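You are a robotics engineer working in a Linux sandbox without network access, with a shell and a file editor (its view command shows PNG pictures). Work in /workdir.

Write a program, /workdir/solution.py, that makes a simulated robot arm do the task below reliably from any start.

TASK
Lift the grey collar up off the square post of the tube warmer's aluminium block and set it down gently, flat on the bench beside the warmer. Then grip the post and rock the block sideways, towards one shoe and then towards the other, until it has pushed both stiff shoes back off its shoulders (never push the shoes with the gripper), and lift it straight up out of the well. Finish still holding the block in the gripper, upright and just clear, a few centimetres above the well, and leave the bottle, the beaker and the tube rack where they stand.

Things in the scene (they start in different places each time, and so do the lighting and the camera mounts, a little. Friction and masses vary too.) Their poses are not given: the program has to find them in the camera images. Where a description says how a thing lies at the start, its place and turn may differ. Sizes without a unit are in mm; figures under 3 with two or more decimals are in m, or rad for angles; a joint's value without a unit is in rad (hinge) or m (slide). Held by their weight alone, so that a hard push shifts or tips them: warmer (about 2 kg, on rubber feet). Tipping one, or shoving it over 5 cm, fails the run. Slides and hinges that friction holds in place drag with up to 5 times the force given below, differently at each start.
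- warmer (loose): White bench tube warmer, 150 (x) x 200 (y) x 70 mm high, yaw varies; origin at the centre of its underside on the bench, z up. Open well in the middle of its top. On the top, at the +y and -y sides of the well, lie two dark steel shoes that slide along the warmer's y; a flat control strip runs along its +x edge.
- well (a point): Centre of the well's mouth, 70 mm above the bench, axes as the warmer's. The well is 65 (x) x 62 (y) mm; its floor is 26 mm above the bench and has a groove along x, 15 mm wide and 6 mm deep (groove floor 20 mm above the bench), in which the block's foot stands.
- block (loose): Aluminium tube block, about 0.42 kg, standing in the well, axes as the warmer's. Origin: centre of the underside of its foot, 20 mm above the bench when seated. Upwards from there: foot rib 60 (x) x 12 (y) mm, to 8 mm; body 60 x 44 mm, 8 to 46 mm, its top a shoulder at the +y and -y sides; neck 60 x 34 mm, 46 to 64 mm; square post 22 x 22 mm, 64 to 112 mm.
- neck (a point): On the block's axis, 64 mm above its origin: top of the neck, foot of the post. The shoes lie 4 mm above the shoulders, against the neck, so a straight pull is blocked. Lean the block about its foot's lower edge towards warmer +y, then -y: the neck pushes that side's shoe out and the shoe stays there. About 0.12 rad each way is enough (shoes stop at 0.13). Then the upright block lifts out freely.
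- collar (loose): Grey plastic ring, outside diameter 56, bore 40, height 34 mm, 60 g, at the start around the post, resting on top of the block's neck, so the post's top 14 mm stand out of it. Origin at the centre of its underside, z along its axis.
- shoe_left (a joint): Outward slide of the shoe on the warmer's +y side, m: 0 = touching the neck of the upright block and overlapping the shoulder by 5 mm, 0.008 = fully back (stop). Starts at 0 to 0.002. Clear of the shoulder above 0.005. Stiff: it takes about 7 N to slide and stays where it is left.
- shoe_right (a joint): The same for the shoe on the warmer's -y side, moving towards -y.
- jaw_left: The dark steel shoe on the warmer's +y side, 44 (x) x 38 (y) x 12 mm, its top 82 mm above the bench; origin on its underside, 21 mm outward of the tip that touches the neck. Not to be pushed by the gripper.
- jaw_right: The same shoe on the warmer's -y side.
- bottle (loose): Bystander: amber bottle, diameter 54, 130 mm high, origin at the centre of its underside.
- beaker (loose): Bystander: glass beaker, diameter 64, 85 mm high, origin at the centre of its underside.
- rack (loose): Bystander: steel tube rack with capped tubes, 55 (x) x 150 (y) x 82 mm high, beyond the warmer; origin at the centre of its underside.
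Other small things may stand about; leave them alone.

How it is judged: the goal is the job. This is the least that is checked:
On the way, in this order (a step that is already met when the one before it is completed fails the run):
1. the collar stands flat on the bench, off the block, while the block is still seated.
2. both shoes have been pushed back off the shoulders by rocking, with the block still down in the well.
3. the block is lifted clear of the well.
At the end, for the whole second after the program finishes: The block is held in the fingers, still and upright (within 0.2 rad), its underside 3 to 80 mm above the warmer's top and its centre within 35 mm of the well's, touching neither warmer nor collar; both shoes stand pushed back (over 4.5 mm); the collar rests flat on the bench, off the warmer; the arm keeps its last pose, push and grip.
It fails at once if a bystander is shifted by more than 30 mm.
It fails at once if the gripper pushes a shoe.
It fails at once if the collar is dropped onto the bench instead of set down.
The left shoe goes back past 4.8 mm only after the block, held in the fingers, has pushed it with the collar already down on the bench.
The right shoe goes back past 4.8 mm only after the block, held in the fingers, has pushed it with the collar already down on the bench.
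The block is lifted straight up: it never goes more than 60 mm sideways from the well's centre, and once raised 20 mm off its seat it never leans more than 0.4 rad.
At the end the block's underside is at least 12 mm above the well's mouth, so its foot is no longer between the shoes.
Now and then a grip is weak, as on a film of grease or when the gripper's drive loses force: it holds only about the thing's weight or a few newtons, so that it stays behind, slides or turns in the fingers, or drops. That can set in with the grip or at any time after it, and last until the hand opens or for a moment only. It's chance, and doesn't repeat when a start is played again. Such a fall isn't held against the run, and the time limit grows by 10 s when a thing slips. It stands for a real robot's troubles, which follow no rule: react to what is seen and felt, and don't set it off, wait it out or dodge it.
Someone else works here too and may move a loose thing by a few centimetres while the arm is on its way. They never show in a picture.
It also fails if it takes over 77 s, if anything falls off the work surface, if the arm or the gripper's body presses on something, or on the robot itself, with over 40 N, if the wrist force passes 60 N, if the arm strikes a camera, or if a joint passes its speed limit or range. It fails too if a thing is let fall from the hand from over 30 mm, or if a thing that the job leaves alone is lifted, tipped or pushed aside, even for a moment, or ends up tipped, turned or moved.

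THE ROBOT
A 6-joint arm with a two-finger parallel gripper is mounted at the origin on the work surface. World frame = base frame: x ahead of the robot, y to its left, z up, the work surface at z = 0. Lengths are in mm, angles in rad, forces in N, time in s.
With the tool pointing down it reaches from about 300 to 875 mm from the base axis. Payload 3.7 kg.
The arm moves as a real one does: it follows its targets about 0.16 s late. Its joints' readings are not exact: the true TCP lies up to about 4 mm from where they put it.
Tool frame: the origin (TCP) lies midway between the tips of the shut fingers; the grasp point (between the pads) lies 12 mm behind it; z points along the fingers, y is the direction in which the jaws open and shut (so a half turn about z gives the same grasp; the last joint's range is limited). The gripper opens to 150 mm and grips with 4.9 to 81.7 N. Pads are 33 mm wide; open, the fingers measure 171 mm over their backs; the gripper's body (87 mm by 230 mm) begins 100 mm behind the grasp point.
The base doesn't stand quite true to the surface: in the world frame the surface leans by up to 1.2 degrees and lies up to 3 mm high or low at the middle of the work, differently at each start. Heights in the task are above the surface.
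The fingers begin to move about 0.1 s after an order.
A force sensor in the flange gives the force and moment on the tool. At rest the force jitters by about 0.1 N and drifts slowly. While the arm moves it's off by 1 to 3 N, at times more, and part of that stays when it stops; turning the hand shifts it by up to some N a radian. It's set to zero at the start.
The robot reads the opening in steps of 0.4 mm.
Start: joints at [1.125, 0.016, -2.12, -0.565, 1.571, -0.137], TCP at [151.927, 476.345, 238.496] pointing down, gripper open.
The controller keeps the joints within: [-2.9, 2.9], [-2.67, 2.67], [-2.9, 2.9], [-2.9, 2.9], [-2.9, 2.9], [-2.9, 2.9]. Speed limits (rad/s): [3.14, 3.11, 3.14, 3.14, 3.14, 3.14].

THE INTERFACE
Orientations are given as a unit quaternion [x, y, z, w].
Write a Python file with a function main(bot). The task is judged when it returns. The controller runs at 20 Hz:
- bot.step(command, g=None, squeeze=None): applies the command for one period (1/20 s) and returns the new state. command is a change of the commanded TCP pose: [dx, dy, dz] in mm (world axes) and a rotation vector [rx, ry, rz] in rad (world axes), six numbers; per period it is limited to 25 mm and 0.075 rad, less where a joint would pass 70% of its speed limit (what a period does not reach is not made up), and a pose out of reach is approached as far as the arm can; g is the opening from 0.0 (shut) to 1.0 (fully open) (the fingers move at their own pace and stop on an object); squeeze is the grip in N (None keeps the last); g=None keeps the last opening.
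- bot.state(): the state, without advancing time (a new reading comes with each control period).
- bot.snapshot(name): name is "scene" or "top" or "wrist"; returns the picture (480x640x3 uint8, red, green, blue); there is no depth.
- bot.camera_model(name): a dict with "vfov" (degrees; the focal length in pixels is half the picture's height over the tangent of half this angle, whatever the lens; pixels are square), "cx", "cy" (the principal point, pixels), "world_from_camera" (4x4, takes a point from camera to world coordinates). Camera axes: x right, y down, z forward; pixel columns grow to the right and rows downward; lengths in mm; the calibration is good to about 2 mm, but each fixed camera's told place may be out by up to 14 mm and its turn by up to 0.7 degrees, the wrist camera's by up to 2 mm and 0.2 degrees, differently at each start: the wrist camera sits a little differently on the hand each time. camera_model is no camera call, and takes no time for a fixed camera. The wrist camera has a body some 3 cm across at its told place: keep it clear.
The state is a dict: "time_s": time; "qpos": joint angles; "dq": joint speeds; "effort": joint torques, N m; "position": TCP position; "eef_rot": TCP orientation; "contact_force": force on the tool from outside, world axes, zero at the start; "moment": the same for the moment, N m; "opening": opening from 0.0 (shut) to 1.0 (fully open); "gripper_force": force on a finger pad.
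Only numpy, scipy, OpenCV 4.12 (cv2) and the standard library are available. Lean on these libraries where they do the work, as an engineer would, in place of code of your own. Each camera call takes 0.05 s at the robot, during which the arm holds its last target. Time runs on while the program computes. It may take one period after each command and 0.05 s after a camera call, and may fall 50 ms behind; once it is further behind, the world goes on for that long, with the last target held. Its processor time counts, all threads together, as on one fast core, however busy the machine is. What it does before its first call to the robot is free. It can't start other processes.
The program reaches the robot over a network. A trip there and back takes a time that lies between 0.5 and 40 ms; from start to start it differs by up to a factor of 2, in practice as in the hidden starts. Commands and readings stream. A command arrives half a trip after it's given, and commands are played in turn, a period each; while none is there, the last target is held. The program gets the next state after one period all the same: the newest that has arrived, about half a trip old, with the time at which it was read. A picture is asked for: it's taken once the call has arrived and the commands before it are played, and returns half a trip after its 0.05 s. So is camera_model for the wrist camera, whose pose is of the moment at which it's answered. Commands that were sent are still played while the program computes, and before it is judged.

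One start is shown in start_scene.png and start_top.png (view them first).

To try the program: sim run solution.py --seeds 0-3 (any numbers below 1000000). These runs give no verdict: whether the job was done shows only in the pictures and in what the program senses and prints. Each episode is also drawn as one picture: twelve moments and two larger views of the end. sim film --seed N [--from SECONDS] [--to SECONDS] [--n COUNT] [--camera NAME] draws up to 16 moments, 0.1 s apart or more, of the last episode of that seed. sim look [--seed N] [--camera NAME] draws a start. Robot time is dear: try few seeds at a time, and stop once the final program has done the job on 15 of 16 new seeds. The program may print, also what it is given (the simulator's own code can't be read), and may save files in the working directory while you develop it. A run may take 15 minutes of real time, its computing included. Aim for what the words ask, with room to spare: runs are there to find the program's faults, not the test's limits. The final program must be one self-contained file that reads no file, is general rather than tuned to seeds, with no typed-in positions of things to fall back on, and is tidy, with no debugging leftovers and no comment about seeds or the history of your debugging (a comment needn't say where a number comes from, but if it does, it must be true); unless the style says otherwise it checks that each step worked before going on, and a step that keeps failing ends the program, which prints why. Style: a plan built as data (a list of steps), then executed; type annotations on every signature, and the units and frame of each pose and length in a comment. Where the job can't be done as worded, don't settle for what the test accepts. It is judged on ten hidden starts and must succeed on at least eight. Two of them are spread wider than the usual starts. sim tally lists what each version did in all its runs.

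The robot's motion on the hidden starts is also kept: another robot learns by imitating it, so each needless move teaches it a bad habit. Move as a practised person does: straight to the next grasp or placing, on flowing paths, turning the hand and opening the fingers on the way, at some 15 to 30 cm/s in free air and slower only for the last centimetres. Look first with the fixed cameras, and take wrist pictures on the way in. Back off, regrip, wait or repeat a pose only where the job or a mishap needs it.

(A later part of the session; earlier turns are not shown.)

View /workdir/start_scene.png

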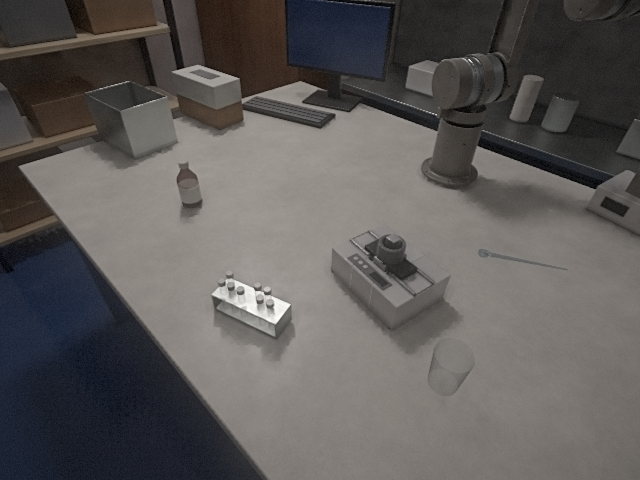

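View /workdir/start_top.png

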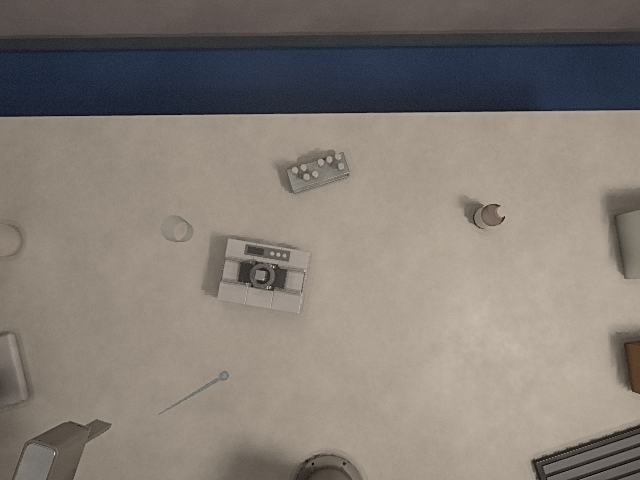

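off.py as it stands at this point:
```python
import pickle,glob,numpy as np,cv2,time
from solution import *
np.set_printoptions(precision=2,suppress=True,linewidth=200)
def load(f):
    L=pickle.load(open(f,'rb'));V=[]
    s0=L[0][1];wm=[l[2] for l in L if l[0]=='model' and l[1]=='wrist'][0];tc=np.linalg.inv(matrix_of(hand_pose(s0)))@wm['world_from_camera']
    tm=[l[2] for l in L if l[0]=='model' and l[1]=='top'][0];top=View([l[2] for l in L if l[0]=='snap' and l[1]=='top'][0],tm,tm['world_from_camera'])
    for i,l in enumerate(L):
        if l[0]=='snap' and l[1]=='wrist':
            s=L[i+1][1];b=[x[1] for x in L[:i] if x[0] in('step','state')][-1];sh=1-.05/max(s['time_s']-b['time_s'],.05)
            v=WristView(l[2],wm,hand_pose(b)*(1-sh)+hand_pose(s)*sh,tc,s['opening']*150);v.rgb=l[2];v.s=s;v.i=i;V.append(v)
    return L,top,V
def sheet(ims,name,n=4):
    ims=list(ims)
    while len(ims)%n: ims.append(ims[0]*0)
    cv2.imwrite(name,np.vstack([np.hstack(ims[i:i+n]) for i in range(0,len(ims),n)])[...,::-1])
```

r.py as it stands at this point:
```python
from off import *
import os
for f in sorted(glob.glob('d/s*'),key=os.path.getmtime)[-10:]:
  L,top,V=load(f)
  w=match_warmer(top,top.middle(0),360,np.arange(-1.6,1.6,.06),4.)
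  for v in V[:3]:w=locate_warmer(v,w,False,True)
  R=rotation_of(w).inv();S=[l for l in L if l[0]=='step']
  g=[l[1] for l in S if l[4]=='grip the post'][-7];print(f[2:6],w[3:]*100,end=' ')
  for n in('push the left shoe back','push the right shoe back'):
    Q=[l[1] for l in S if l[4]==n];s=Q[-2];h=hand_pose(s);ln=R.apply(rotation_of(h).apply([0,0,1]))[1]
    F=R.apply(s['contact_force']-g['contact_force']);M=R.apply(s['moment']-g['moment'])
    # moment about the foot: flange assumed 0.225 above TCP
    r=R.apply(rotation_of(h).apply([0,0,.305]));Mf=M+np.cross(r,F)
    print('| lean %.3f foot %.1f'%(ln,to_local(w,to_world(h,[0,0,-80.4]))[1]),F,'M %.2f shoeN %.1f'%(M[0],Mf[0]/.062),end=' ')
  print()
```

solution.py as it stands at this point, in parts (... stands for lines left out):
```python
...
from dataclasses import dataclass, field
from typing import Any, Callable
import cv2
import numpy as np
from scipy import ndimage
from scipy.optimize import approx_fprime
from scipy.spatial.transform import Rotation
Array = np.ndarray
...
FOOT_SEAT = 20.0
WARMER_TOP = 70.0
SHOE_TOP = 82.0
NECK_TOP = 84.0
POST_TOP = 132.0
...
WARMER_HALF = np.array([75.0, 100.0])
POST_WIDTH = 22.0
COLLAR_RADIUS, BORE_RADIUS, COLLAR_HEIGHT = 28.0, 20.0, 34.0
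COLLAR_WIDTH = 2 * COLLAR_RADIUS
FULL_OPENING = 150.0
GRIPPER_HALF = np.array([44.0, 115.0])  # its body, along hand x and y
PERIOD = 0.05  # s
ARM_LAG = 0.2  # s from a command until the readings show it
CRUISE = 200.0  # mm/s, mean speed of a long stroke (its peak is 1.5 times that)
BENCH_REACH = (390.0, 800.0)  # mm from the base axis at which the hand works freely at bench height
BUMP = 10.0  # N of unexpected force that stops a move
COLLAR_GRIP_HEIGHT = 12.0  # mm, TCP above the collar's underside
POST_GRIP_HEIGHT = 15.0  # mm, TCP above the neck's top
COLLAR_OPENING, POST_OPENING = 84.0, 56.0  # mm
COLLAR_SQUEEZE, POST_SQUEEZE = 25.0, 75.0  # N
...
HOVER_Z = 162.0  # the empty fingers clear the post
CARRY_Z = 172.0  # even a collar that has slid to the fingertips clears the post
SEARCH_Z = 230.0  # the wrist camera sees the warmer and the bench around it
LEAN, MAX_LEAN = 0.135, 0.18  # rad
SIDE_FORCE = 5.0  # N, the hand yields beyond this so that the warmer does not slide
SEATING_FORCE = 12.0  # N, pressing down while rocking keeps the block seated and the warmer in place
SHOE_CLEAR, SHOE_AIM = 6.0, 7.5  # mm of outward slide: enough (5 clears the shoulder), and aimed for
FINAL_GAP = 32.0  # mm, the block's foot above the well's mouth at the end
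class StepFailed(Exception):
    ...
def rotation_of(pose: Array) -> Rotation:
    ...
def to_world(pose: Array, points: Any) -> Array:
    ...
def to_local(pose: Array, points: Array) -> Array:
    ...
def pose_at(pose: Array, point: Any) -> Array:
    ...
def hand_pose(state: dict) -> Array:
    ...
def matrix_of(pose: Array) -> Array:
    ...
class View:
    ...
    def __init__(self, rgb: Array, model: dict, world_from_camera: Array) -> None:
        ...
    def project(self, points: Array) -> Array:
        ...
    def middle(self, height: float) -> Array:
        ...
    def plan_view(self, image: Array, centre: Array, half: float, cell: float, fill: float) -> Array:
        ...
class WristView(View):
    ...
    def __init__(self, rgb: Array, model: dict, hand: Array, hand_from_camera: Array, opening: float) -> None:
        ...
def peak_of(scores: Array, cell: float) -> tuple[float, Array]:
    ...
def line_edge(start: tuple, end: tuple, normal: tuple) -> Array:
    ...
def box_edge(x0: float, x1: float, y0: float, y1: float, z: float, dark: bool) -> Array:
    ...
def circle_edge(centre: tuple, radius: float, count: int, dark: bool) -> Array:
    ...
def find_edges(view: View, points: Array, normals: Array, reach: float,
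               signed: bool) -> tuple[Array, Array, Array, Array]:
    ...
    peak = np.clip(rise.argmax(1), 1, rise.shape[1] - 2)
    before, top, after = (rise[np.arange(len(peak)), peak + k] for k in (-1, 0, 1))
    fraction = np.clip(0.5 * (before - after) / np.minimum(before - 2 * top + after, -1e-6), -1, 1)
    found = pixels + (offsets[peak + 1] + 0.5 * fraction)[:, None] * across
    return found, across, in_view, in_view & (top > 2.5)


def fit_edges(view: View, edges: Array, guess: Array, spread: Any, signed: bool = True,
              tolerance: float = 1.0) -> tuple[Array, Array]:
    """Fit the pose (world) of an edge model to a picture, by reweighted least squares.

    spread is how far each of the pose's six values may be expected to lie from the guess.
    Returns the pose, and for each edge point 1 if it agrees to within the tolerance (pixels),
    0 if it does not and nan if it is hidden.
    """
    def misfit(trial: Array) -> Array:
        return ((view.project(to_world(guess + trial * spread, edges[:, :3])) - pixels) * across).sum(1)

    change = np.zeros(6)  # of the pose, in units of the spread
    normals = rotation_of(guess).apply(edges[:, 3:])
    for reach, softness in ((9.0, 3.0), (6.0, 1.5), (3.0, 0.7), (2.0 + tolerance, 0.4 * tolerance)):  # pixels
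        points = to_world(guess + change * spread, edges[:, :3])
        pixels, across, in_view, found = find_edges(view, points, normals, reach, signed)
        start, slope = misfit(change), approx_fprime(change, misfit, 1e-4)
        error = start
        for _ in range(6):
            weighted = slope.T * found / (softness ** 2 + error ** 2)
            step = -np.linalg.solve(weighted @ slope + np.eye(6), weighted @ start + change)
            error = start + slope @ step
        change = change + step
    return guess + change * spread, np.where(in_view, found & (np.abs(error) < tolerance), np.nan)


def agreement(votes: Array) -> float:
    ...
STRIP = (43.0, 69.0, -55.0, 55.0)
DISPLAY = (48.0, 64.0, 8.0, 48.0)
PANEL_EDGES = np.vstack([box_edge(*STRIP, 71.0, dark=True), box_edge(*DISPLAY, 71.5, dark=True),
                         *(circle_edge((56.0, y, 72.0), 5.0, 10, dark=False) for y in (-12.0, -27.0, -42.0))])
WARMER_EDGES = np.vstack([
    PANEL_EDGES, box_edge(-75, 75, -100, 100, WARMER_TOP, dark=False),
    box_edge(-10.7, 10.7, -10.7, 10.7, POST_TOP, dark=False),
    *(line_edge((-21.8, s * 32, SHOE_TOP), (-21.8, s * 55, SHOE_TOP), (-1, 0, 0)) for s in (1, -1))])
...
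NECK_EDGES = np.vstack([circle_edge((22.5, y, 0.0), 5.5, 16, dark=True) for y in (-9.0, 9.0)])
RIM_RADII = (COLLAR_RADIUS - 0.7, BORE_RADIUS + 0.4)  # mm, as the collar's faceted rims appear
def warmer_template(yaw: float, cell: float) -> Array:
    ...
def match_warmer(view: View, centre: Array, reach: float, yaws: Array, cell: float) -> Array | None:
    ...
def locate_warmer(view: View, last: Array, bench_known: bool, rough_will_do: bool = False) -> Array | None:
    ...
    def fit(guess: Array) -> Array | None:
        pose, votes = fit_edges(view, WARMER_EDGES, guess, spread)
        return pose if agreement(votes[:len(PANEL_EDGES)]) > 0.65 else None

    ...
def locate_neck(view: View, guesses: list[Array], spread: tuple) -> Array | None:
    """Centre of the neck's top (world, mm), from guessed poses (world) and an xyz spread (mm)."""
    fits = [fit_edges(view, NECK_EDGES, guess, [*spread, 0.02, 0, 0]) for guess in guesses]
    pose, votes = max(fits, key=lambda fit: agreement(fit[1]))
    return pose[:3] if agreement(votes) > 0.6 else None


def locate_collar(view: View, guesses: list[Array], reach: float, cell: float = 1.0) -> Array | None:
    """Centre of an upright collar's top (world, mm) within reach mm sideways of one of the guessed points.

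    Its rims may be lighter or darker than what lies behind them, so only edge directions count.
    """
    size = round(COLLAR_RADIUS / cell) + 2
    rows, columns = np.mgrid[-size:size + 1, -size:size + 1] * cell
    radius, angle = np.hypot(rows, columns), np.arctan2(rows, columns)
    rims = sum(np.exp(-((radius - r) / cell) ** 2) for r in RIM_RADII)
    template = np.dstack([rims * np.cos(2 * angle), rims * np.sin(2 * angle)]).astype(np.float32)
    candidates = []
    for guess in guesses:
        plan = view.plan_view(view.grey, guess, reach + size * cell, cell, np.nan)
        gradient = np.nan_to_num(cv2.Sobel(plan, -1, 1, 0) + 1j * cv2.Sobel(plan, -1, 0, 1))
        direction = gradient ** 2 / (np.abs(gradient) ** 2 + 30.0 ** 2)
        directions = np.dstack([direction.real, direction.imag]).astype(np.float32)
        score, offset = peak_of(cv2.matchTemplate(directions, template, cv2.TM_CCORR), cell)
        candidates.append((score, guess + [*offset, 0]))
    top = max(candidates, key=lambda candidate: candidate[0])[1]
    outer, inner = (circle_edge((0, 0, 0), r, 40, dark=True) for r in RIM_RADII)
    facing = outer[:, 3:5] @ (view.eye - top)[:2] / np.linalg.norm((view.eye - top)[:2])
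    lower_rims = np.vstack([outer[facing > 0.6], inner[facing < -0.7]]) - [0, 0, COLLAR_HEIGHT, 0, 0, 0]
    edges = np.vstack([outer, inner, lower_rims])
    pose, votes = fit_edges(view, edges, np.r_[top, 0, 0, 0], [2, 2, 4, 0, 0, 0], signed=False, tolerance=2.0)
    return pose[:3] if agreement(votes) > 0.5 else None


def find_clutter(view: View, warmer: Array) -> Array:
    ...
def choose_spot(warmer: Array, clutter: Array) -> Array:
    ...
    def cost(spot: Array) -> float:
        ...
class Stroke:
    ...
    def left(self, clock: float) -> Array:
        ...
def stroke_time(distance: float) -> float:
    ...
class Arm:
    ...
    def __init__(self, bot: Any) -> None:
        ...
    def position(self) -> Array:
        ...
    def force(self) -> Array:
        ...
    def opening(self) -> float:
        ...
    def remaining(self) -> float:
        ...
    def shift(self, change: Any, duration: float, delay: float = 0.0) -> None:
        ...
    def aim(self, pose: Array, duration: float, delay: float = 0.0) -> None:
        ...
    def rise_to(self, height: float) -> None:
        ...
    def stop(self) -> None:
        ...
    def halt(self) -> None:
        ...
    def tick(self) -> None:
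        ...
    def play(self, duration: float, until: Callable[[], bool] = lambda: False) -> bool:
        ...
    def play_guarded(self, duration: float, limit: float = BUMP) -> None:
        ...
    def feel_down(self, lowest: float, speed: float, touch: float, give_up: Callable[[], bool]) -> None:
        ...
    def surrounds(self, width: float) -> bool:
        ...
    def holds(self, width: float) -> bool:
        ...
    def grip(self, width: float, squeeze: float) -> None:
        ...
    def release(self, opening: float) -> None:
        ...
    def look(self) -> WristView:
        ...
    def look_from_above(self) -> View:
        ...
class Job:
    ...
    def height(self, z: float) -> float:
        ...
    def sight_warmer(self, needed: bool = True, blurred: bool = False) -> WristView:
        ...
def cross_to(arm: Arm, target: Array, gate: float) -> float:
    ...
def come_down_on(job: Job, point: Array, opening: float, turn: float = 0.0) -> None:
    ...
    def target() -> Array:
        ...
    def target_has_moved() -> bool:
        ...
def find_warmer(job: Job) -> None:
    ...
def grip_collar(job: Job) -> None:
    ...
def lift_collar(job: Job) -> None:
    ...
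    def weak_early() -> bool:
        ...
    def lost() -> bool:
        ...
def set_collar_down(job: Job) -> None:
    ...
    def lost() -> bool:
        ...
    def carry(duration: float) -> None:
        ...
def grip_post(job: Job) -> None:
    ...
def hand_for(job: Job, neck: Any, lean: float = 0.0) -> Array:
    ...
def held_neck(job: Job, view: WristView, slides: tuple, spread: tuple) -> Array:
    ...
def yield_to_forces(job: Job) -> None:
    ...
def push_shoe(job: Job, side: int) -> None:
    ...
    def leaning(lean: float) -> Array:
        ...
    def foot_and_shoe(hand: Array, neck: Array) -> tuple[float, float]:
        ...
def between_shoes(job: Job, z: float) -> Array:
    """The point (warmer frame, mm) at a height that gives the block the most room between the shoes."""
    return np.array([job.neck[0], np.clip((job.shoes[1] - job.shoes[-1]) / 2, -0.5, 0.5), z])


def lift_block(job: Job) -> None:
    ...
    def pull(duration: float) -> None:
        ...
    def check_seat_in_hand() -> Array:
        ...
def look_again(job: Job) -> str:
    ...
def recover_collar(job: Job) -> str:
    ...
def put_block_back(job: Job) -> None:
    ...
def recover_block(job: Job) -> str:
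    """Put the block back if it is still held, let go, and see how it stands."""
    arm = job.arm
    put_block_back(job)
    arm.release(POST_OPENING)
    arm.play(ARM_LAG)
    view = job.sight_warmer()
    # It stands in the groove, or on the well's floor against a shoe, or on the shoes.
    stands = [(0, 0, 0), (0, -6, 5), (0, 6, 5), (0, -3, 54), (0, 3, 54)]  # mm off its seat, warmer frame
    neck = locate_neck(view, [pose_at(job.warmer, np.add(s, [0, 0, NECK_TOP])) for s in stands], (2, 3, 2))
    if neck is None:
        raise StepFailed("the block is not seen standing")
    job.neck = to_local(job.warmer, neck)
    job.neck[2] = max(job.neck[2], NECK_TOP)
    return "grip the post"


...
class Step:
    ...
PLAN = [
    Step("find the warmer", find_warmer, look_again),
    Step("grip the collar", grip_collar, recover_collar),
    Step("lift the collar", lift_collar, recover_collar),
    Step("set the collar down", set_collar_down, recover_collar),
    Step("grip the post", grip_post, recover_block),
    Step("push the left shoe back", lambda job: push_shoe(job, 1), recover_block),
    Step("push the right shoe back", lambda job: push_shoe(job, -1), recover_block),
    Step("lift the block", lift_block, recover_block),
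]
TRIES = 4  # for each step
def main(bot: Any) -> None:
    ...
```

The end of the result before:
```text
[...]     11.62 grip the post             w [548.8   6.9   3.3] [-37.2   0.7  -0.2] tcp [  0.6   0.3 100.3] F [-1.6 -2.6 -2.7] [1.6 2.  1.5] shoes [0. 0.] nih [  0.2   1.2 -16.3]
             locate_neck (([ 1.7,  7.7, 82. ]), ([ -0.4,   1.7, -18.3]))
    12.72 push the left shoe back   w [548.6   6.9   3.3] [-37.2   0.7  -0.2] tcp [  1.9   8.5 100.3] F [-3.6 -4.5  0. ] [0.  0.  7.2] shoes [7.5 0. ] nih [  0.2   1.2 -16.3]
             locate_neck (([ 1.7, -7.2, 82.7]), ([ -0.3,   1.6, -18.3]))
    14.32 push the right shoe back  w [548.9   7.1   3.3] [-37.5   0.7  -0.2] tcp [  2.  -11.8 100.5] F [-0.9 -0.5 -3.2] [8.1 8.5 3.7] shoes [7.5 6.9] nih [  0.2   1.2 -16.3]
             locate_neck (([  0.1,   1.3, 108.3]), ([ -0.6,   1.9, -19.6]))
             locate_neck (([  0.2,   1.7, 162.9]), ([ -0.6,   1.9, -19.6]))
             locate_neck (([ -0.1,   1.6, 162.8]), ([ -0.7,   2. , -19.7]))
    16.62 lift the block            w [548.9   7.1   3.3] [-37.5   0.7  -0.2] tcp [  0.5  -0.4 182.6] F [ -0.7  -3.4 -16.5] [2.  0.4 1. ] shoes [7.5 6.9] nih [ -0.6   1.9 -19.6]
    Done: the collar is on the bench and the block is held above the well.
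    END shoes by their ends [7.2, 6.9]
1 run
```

```bash
cd /workdir; cat > r.py <<'E'
from off import *
import solution as S,os
A=[];ag=S.agreement;FE=S.fit_edges;P=[]
S.agreement=lambda v:(A.append(round(ag(v),2)),ag(v))[1]
def fe(v,e,g,*a,**k):
    p,vo=FE(v,e,g,*a,**k);P.append((v.project(to_world(p,e[:,:3])),vo));return p,vo
S.fit_edges=fe
o=[]
for f in sorted(glob.glob('d/s*'),key=os.path.getmtime)[-15:]:
  L,top,V=load(f)
  w=match_warmer(top,top.middle(0),360,np.arange(-1.6,1.6,.06),4.);print(f[2:6],end=' ')
  for k,v in enumerate(V):
    A.clear();P.clear();n=locate_warmer(v,w,k>2,k==0);print(A[0] if A[0]>.65 else A,end=' ')
    if n is not None:w=n
    if 's555' in f and k>4 and A[0]<.8 and len(o)<4:
      im=cv2.resize(v.rgb,None,fx=2,fy=2)
      for p,vo in zip(*P[0]): cv2.circle(im,(p*2+.5).astype(int),2,(0,255,0) if vo==1 else (255,0,0) if vo==0 else (0,0,255),-1)
      o.append(im[150:750,100:1200])
  print()
sheet(o,'m0.png',2)
E
python3 r.py
```

View /workdir/m0.png

```text
s551 [0.15, 1.0] 1.0 1.0 [0.0, 0.0] [0.0] 1.0 1.0 0.98 0.99 0.87 1.0 1.0 1.0 
s685 [0.58, 1.0] 1.0 1.0 [0.0, 0.0] [0.0] 1.0 1.0 1.0 0.99 1.0 1.0 1.0 1.0 
s454 [0.48, 1.0] 0.93 0.95 [0.48, 0.21] [0.0] 0.94 0.94 0.95 0.97 0.92 0.94 0.93 0.93 
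s514 [0.58, 0.58] 0.92 0.97 [0.0, 0.0] [0.0] [0.0, 0.0] 0.85 0.97 0.66 0.71 0.7 [0.63, 0.63] 0.9 0.9 
s443 [0.43, 0.99] 1.0 1.0 [0.45] [0.0] 0.94 1.0 1.0 1.0 1.0 0.99 1.0 1.0 
s514 [0.32, 0.82] 1.0 1.0 [0.0, 0.0] [0.0] 1.0 1.0 1.0 0.96 0.91 0.91 1.0 1.0 
s450 [0.25, 0.52] 0.92 0.98 [0.44] [0.0] 0.88 0.92 0.85 0.79 0.81 0.83 0.91 0.92 
s505 [0.44, 0.99] 1.0 0.95 [0.0] [0.0] [0.0, 0.0] 1.0 0.92 0.89 0.99 0.77 0.93 1.0 1.0 
s558 0.97 0.99 0.97 [0.0] [0.0] 0.99 0.99 0.88 0.96 0.82 0.99 0.89 1.0 
s653 0.95 1.0 0.99 [0.45] [0.0] 1.0 1.0 0.85 0.92 0.9 1.0 1.0 0.89 
s559 [0.08, 1.0] 1.0 0.95 0.93 [0.0, 0.0] [0.0] 0.97 0.98 0.93 0.92 0.98 0.84 0.93 0.94 0.96 
s441 [0.15, 0.92] 0.88 0.8 [0.47] [0.0] 0.96 0.77 0.88 0.94 0.83 0.97 0.88 1.0 0.95 0.87 0.98 1.0 0.99 
s538 [0.08, 0.58] 0.87 0.98 0.72 0.8 1.0 [0.0, 0.0] [0.0] 0.91 0.95 0.87 0.89 0.81 0.71 0.98 0.99 
s555 0.92 0.77 0.87 [0.62, 0.17] [0.0] 0.92 0.91 [0.6, 0.6] 0.67 0.7 0.66 0.77 [0.61, 0.61] [0.61, 0.61] 0.67 0.86 0.84 0.71 0.68 0.75 0.79 0.8 
s548 [0.09, 0.88] 0.92 0.92 [0.45] [0.0] 0.86 0.85 0.85 0.89 0.9 0.85 0.85 0.86
```

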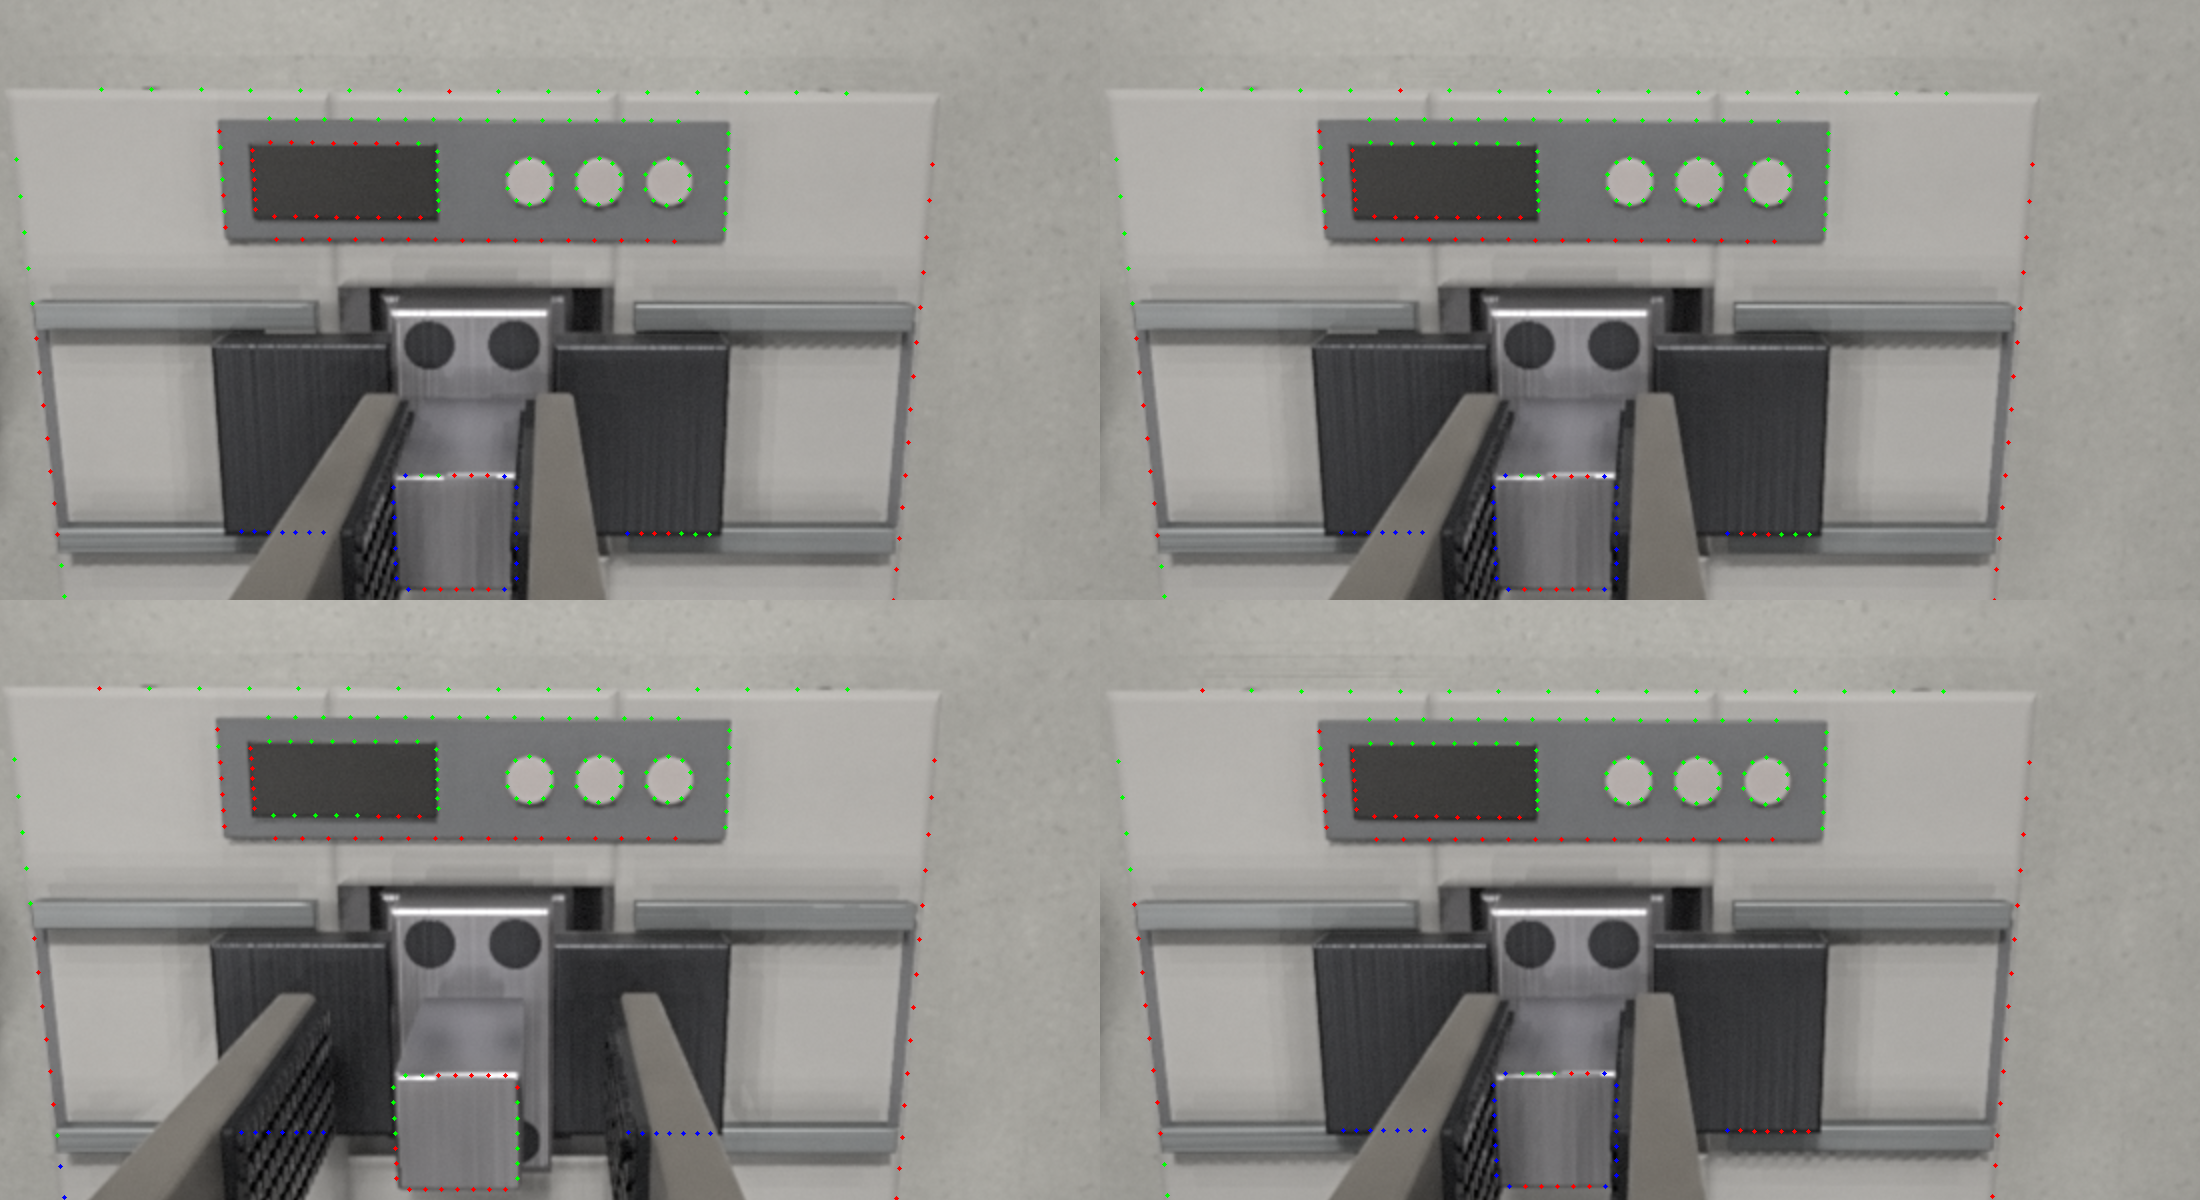

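```bash
cd /workdir; python3 - <<'E'
exec(open('ed.py').read())
rep('''spread: Any, signed: bool = True,
              tolerance: float = 1.0) -> tuple[Array, Array]:''','''spread: list[float],
              signed: bool = True) -> tuple[Array, Array]:''')
rep("agrees to within the tolerance (pixels),","agrees to within two pixels,")
rep("(3.0, 0.7), (2.0 + tolerance, 0.4 * tolerance))","(4.0, 0.8), (3.5, 0.6))")
rep("np.abs(error) < tolerance","np.abs(error) < 2.0")
rep(", signed=False, tolerance=2.0",", signed=False")
rep("(PANEL_EDGES)]) > 0.65","(PANEL_EDGES)]) > 0.8")
rep("agreement(votes) > 0.6 else","agreement(votes) > 0.7 else")
rep("    job.neck[2] = max(job.neck[2], NECK_TOP)\n","    if job.neck[2] < NECK_TOP + 3.0:\n        job.neck[2] = NECK_TOP\n")
rep("    return np.array([job.neck[0], np.clip(","    return np.array([0.0, np.clip(")
save()
E
cat > r.py <<'E'
from off import *
import solution as S,os
A=[];ag=S.agreement
S.agreement=lambda v:(A.append(round(ag(v),2)),ag(v))[1]
rng=np.random.default_rng(0);bad=0;tot=0;none=0;cm=[];nk=[]
for f in sorted(glob.glob('d/s*'),key=os.path.getmtime)[-18:]:
  L,top,V=load(f)
  w=match_warmer(top,top.middle(0),360,np.arange(-1.6,1.6,.06),4.);r=[]
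  for k,v in enumerate(V):
    A.clear();n=locate_warmer(v,w,k>2,k==0)
    if n is not None:
      w=n;r.append(A[-1])
      if k in(1,2,5):
        for j in range(12):
          d=np.r_[rng.uniform(-1,1,2)*(18 if j%2 else 50),0,rng.uniform(-.2,.2)*(j%3==0),0,0]
          if j==0:d=np.r_[rotation_of(w).apply([0,15,0]),0,0,0]
          m=locate_warmer(v,w+d,k>2);tot+=1
          if m is None:none+=1
          elif np.linalg.norm((m-w)[:2])>1.5:bad+=1;print('BAD',(m-w),A[-1])
  v=V[-1];locate_neck(v,[pose_at(v.hand,[0,1,-16])],(2,2,2));nk.append(A[-1])
  print(f[2:6],w[2],w[4:]*100,r)
print(tot,none,bad,nk)
E
python3 r.py
```

```text
s504 -3.229376341544925 [-0.5  -0.68] [0.83, 1.0, 1.0, 1.0, 0.99, 1.0, 1.0, 1.0, 1.0, 1.0, 1.0, 1.0, 1.0, 1.0, 1.0, 1.0, 1.0, 1.0, 1.0, 1.0, 1.0, 1.0, 1.0, 1.0, 1.0, 1.0, 1.0, 1.0, 1.0, 1.0, 1.0]
s597 2.300151454878943 [-0.53 -1.33] [1.0, 1.0, 1.0, 1.0]
s601 1.6051384894707321 [ 0.16 -0.51] [1.0, 1.0, 1.0]
s551 2.3465238663881225 [ 1.42 -1.31] [1.0, 1.0, 1.0, 1.0, 1.0, 1.0, 1.0, 1.0, 1.0, 1.0, 1.0]
s685 2.121492586564926 [-0.51 -0.47] [1.0, 1.0, 1.0, 1.0, 1.0, 1.0, 1.0, 1.0, 1.0, 1.0, 1.0]
s454 4.594020011498755 [-0.52  0.42] [1.0, 1.0, 1.0, 1.0, 1.0, 0.98, 1.0, 0.98, 1.0, 1.0, 1.0]
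s514 -1.9536120794621759 [ 1.2  -0.65] [0.74, 0.98, 1.0, 0.92, 1.0, 0.97, 1.0, 0.86, 0.92, 1.0, 1.0]
s443 1.3470673736087715 [-0.67 -0.95] [1.0, 1.0, 1.0, 1.0, 1.0, 1.0, 1.0, 1.0, 1.0, 1.0, 1.0]
s514 2.2877127982728522 [ 0.91 -1.87] [0.96, 1.0, 1.0, 1.0, 1.0, 1.0, 1.0, 1.0, 1.0, 1.0, 1.0]
s450 -2.1138402035564683 [ 1.35 -1.05] [0.82, 0.99, 1.0, 0.96, 1.0, 1.0, 1.0, 0.92, 0.87, 1.0, 1.0]
s505 3.092263605097969 [-1.71  1.56] [1.0, 1.0, 1.0, 1.0, 1.0, 1.0, 1.0, 1.0, 1.0, 1.0, 1.0]
s558 -1.2453357054134147 [-0.86  0.25] [1.0, 1.0, 1.0, 1.0, 1.0, 0.97, 0.98, 0.98, 1.0, 0.97, 1.0]
s653 3.794664080570617 [-0.64 -0.67] [1.0, 1.0, 1.0, 1.0, 1.0, 0.96, 0.97, 0.97, 1.0, 1.0, 1.0]
s559 -2.4597941919176485 [ 1.24 -2.65] [1.0, 1.0, 0.99, 1.0, 1.0, 1.0, 0.98, 1.0, 1.0, 0.92, 0.98, 1.0, 1.0]
s441 3.7174750182012533 [0.58 1.18] [1.0, 0.98, 0.97, 1.0, 1.0, 0.95, 0.98, 0.98, 1.0, 1.0, 1.0, 1.0, 1.0, 1.0, 1.0, 1.0]
s538 -2.1961620078443467 [ 0.21 -0.5 ] [0.75, 0.99, 1.0, 1.0, 1.0, 1.0, 1.0, 1.0, 1.0, 0.97, 1.0, 1.0, 1.0]
s555 -0.925427320450664 [ 0.32 -1.77] [0.97, 0.97, 1.0, 0.98, 1.0, 0.92, 0.95, 0.8, 0.83, 0.94, 0.83, 0.83, 0.87, 1.0, 1.0, 0.85, 0.84, 0.9, 1.0, 0.97]
s548 2.9643573531082543 [ 0.6  -0.46] [0.99, 0.98, 1.0, 1.0, 1.0, 0.93, 0.94, 0.92, 1.0, 0.94, 0.93]
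588 0 0 [0.94, 0.31, 0.34, 1.0, 1.0, 0.97, 1.0, 1.0, 1.0, 1.0, 1.0, 1.0, 1.0, 1.0, 1.0, 1.0, 0.88, 1.0]
```

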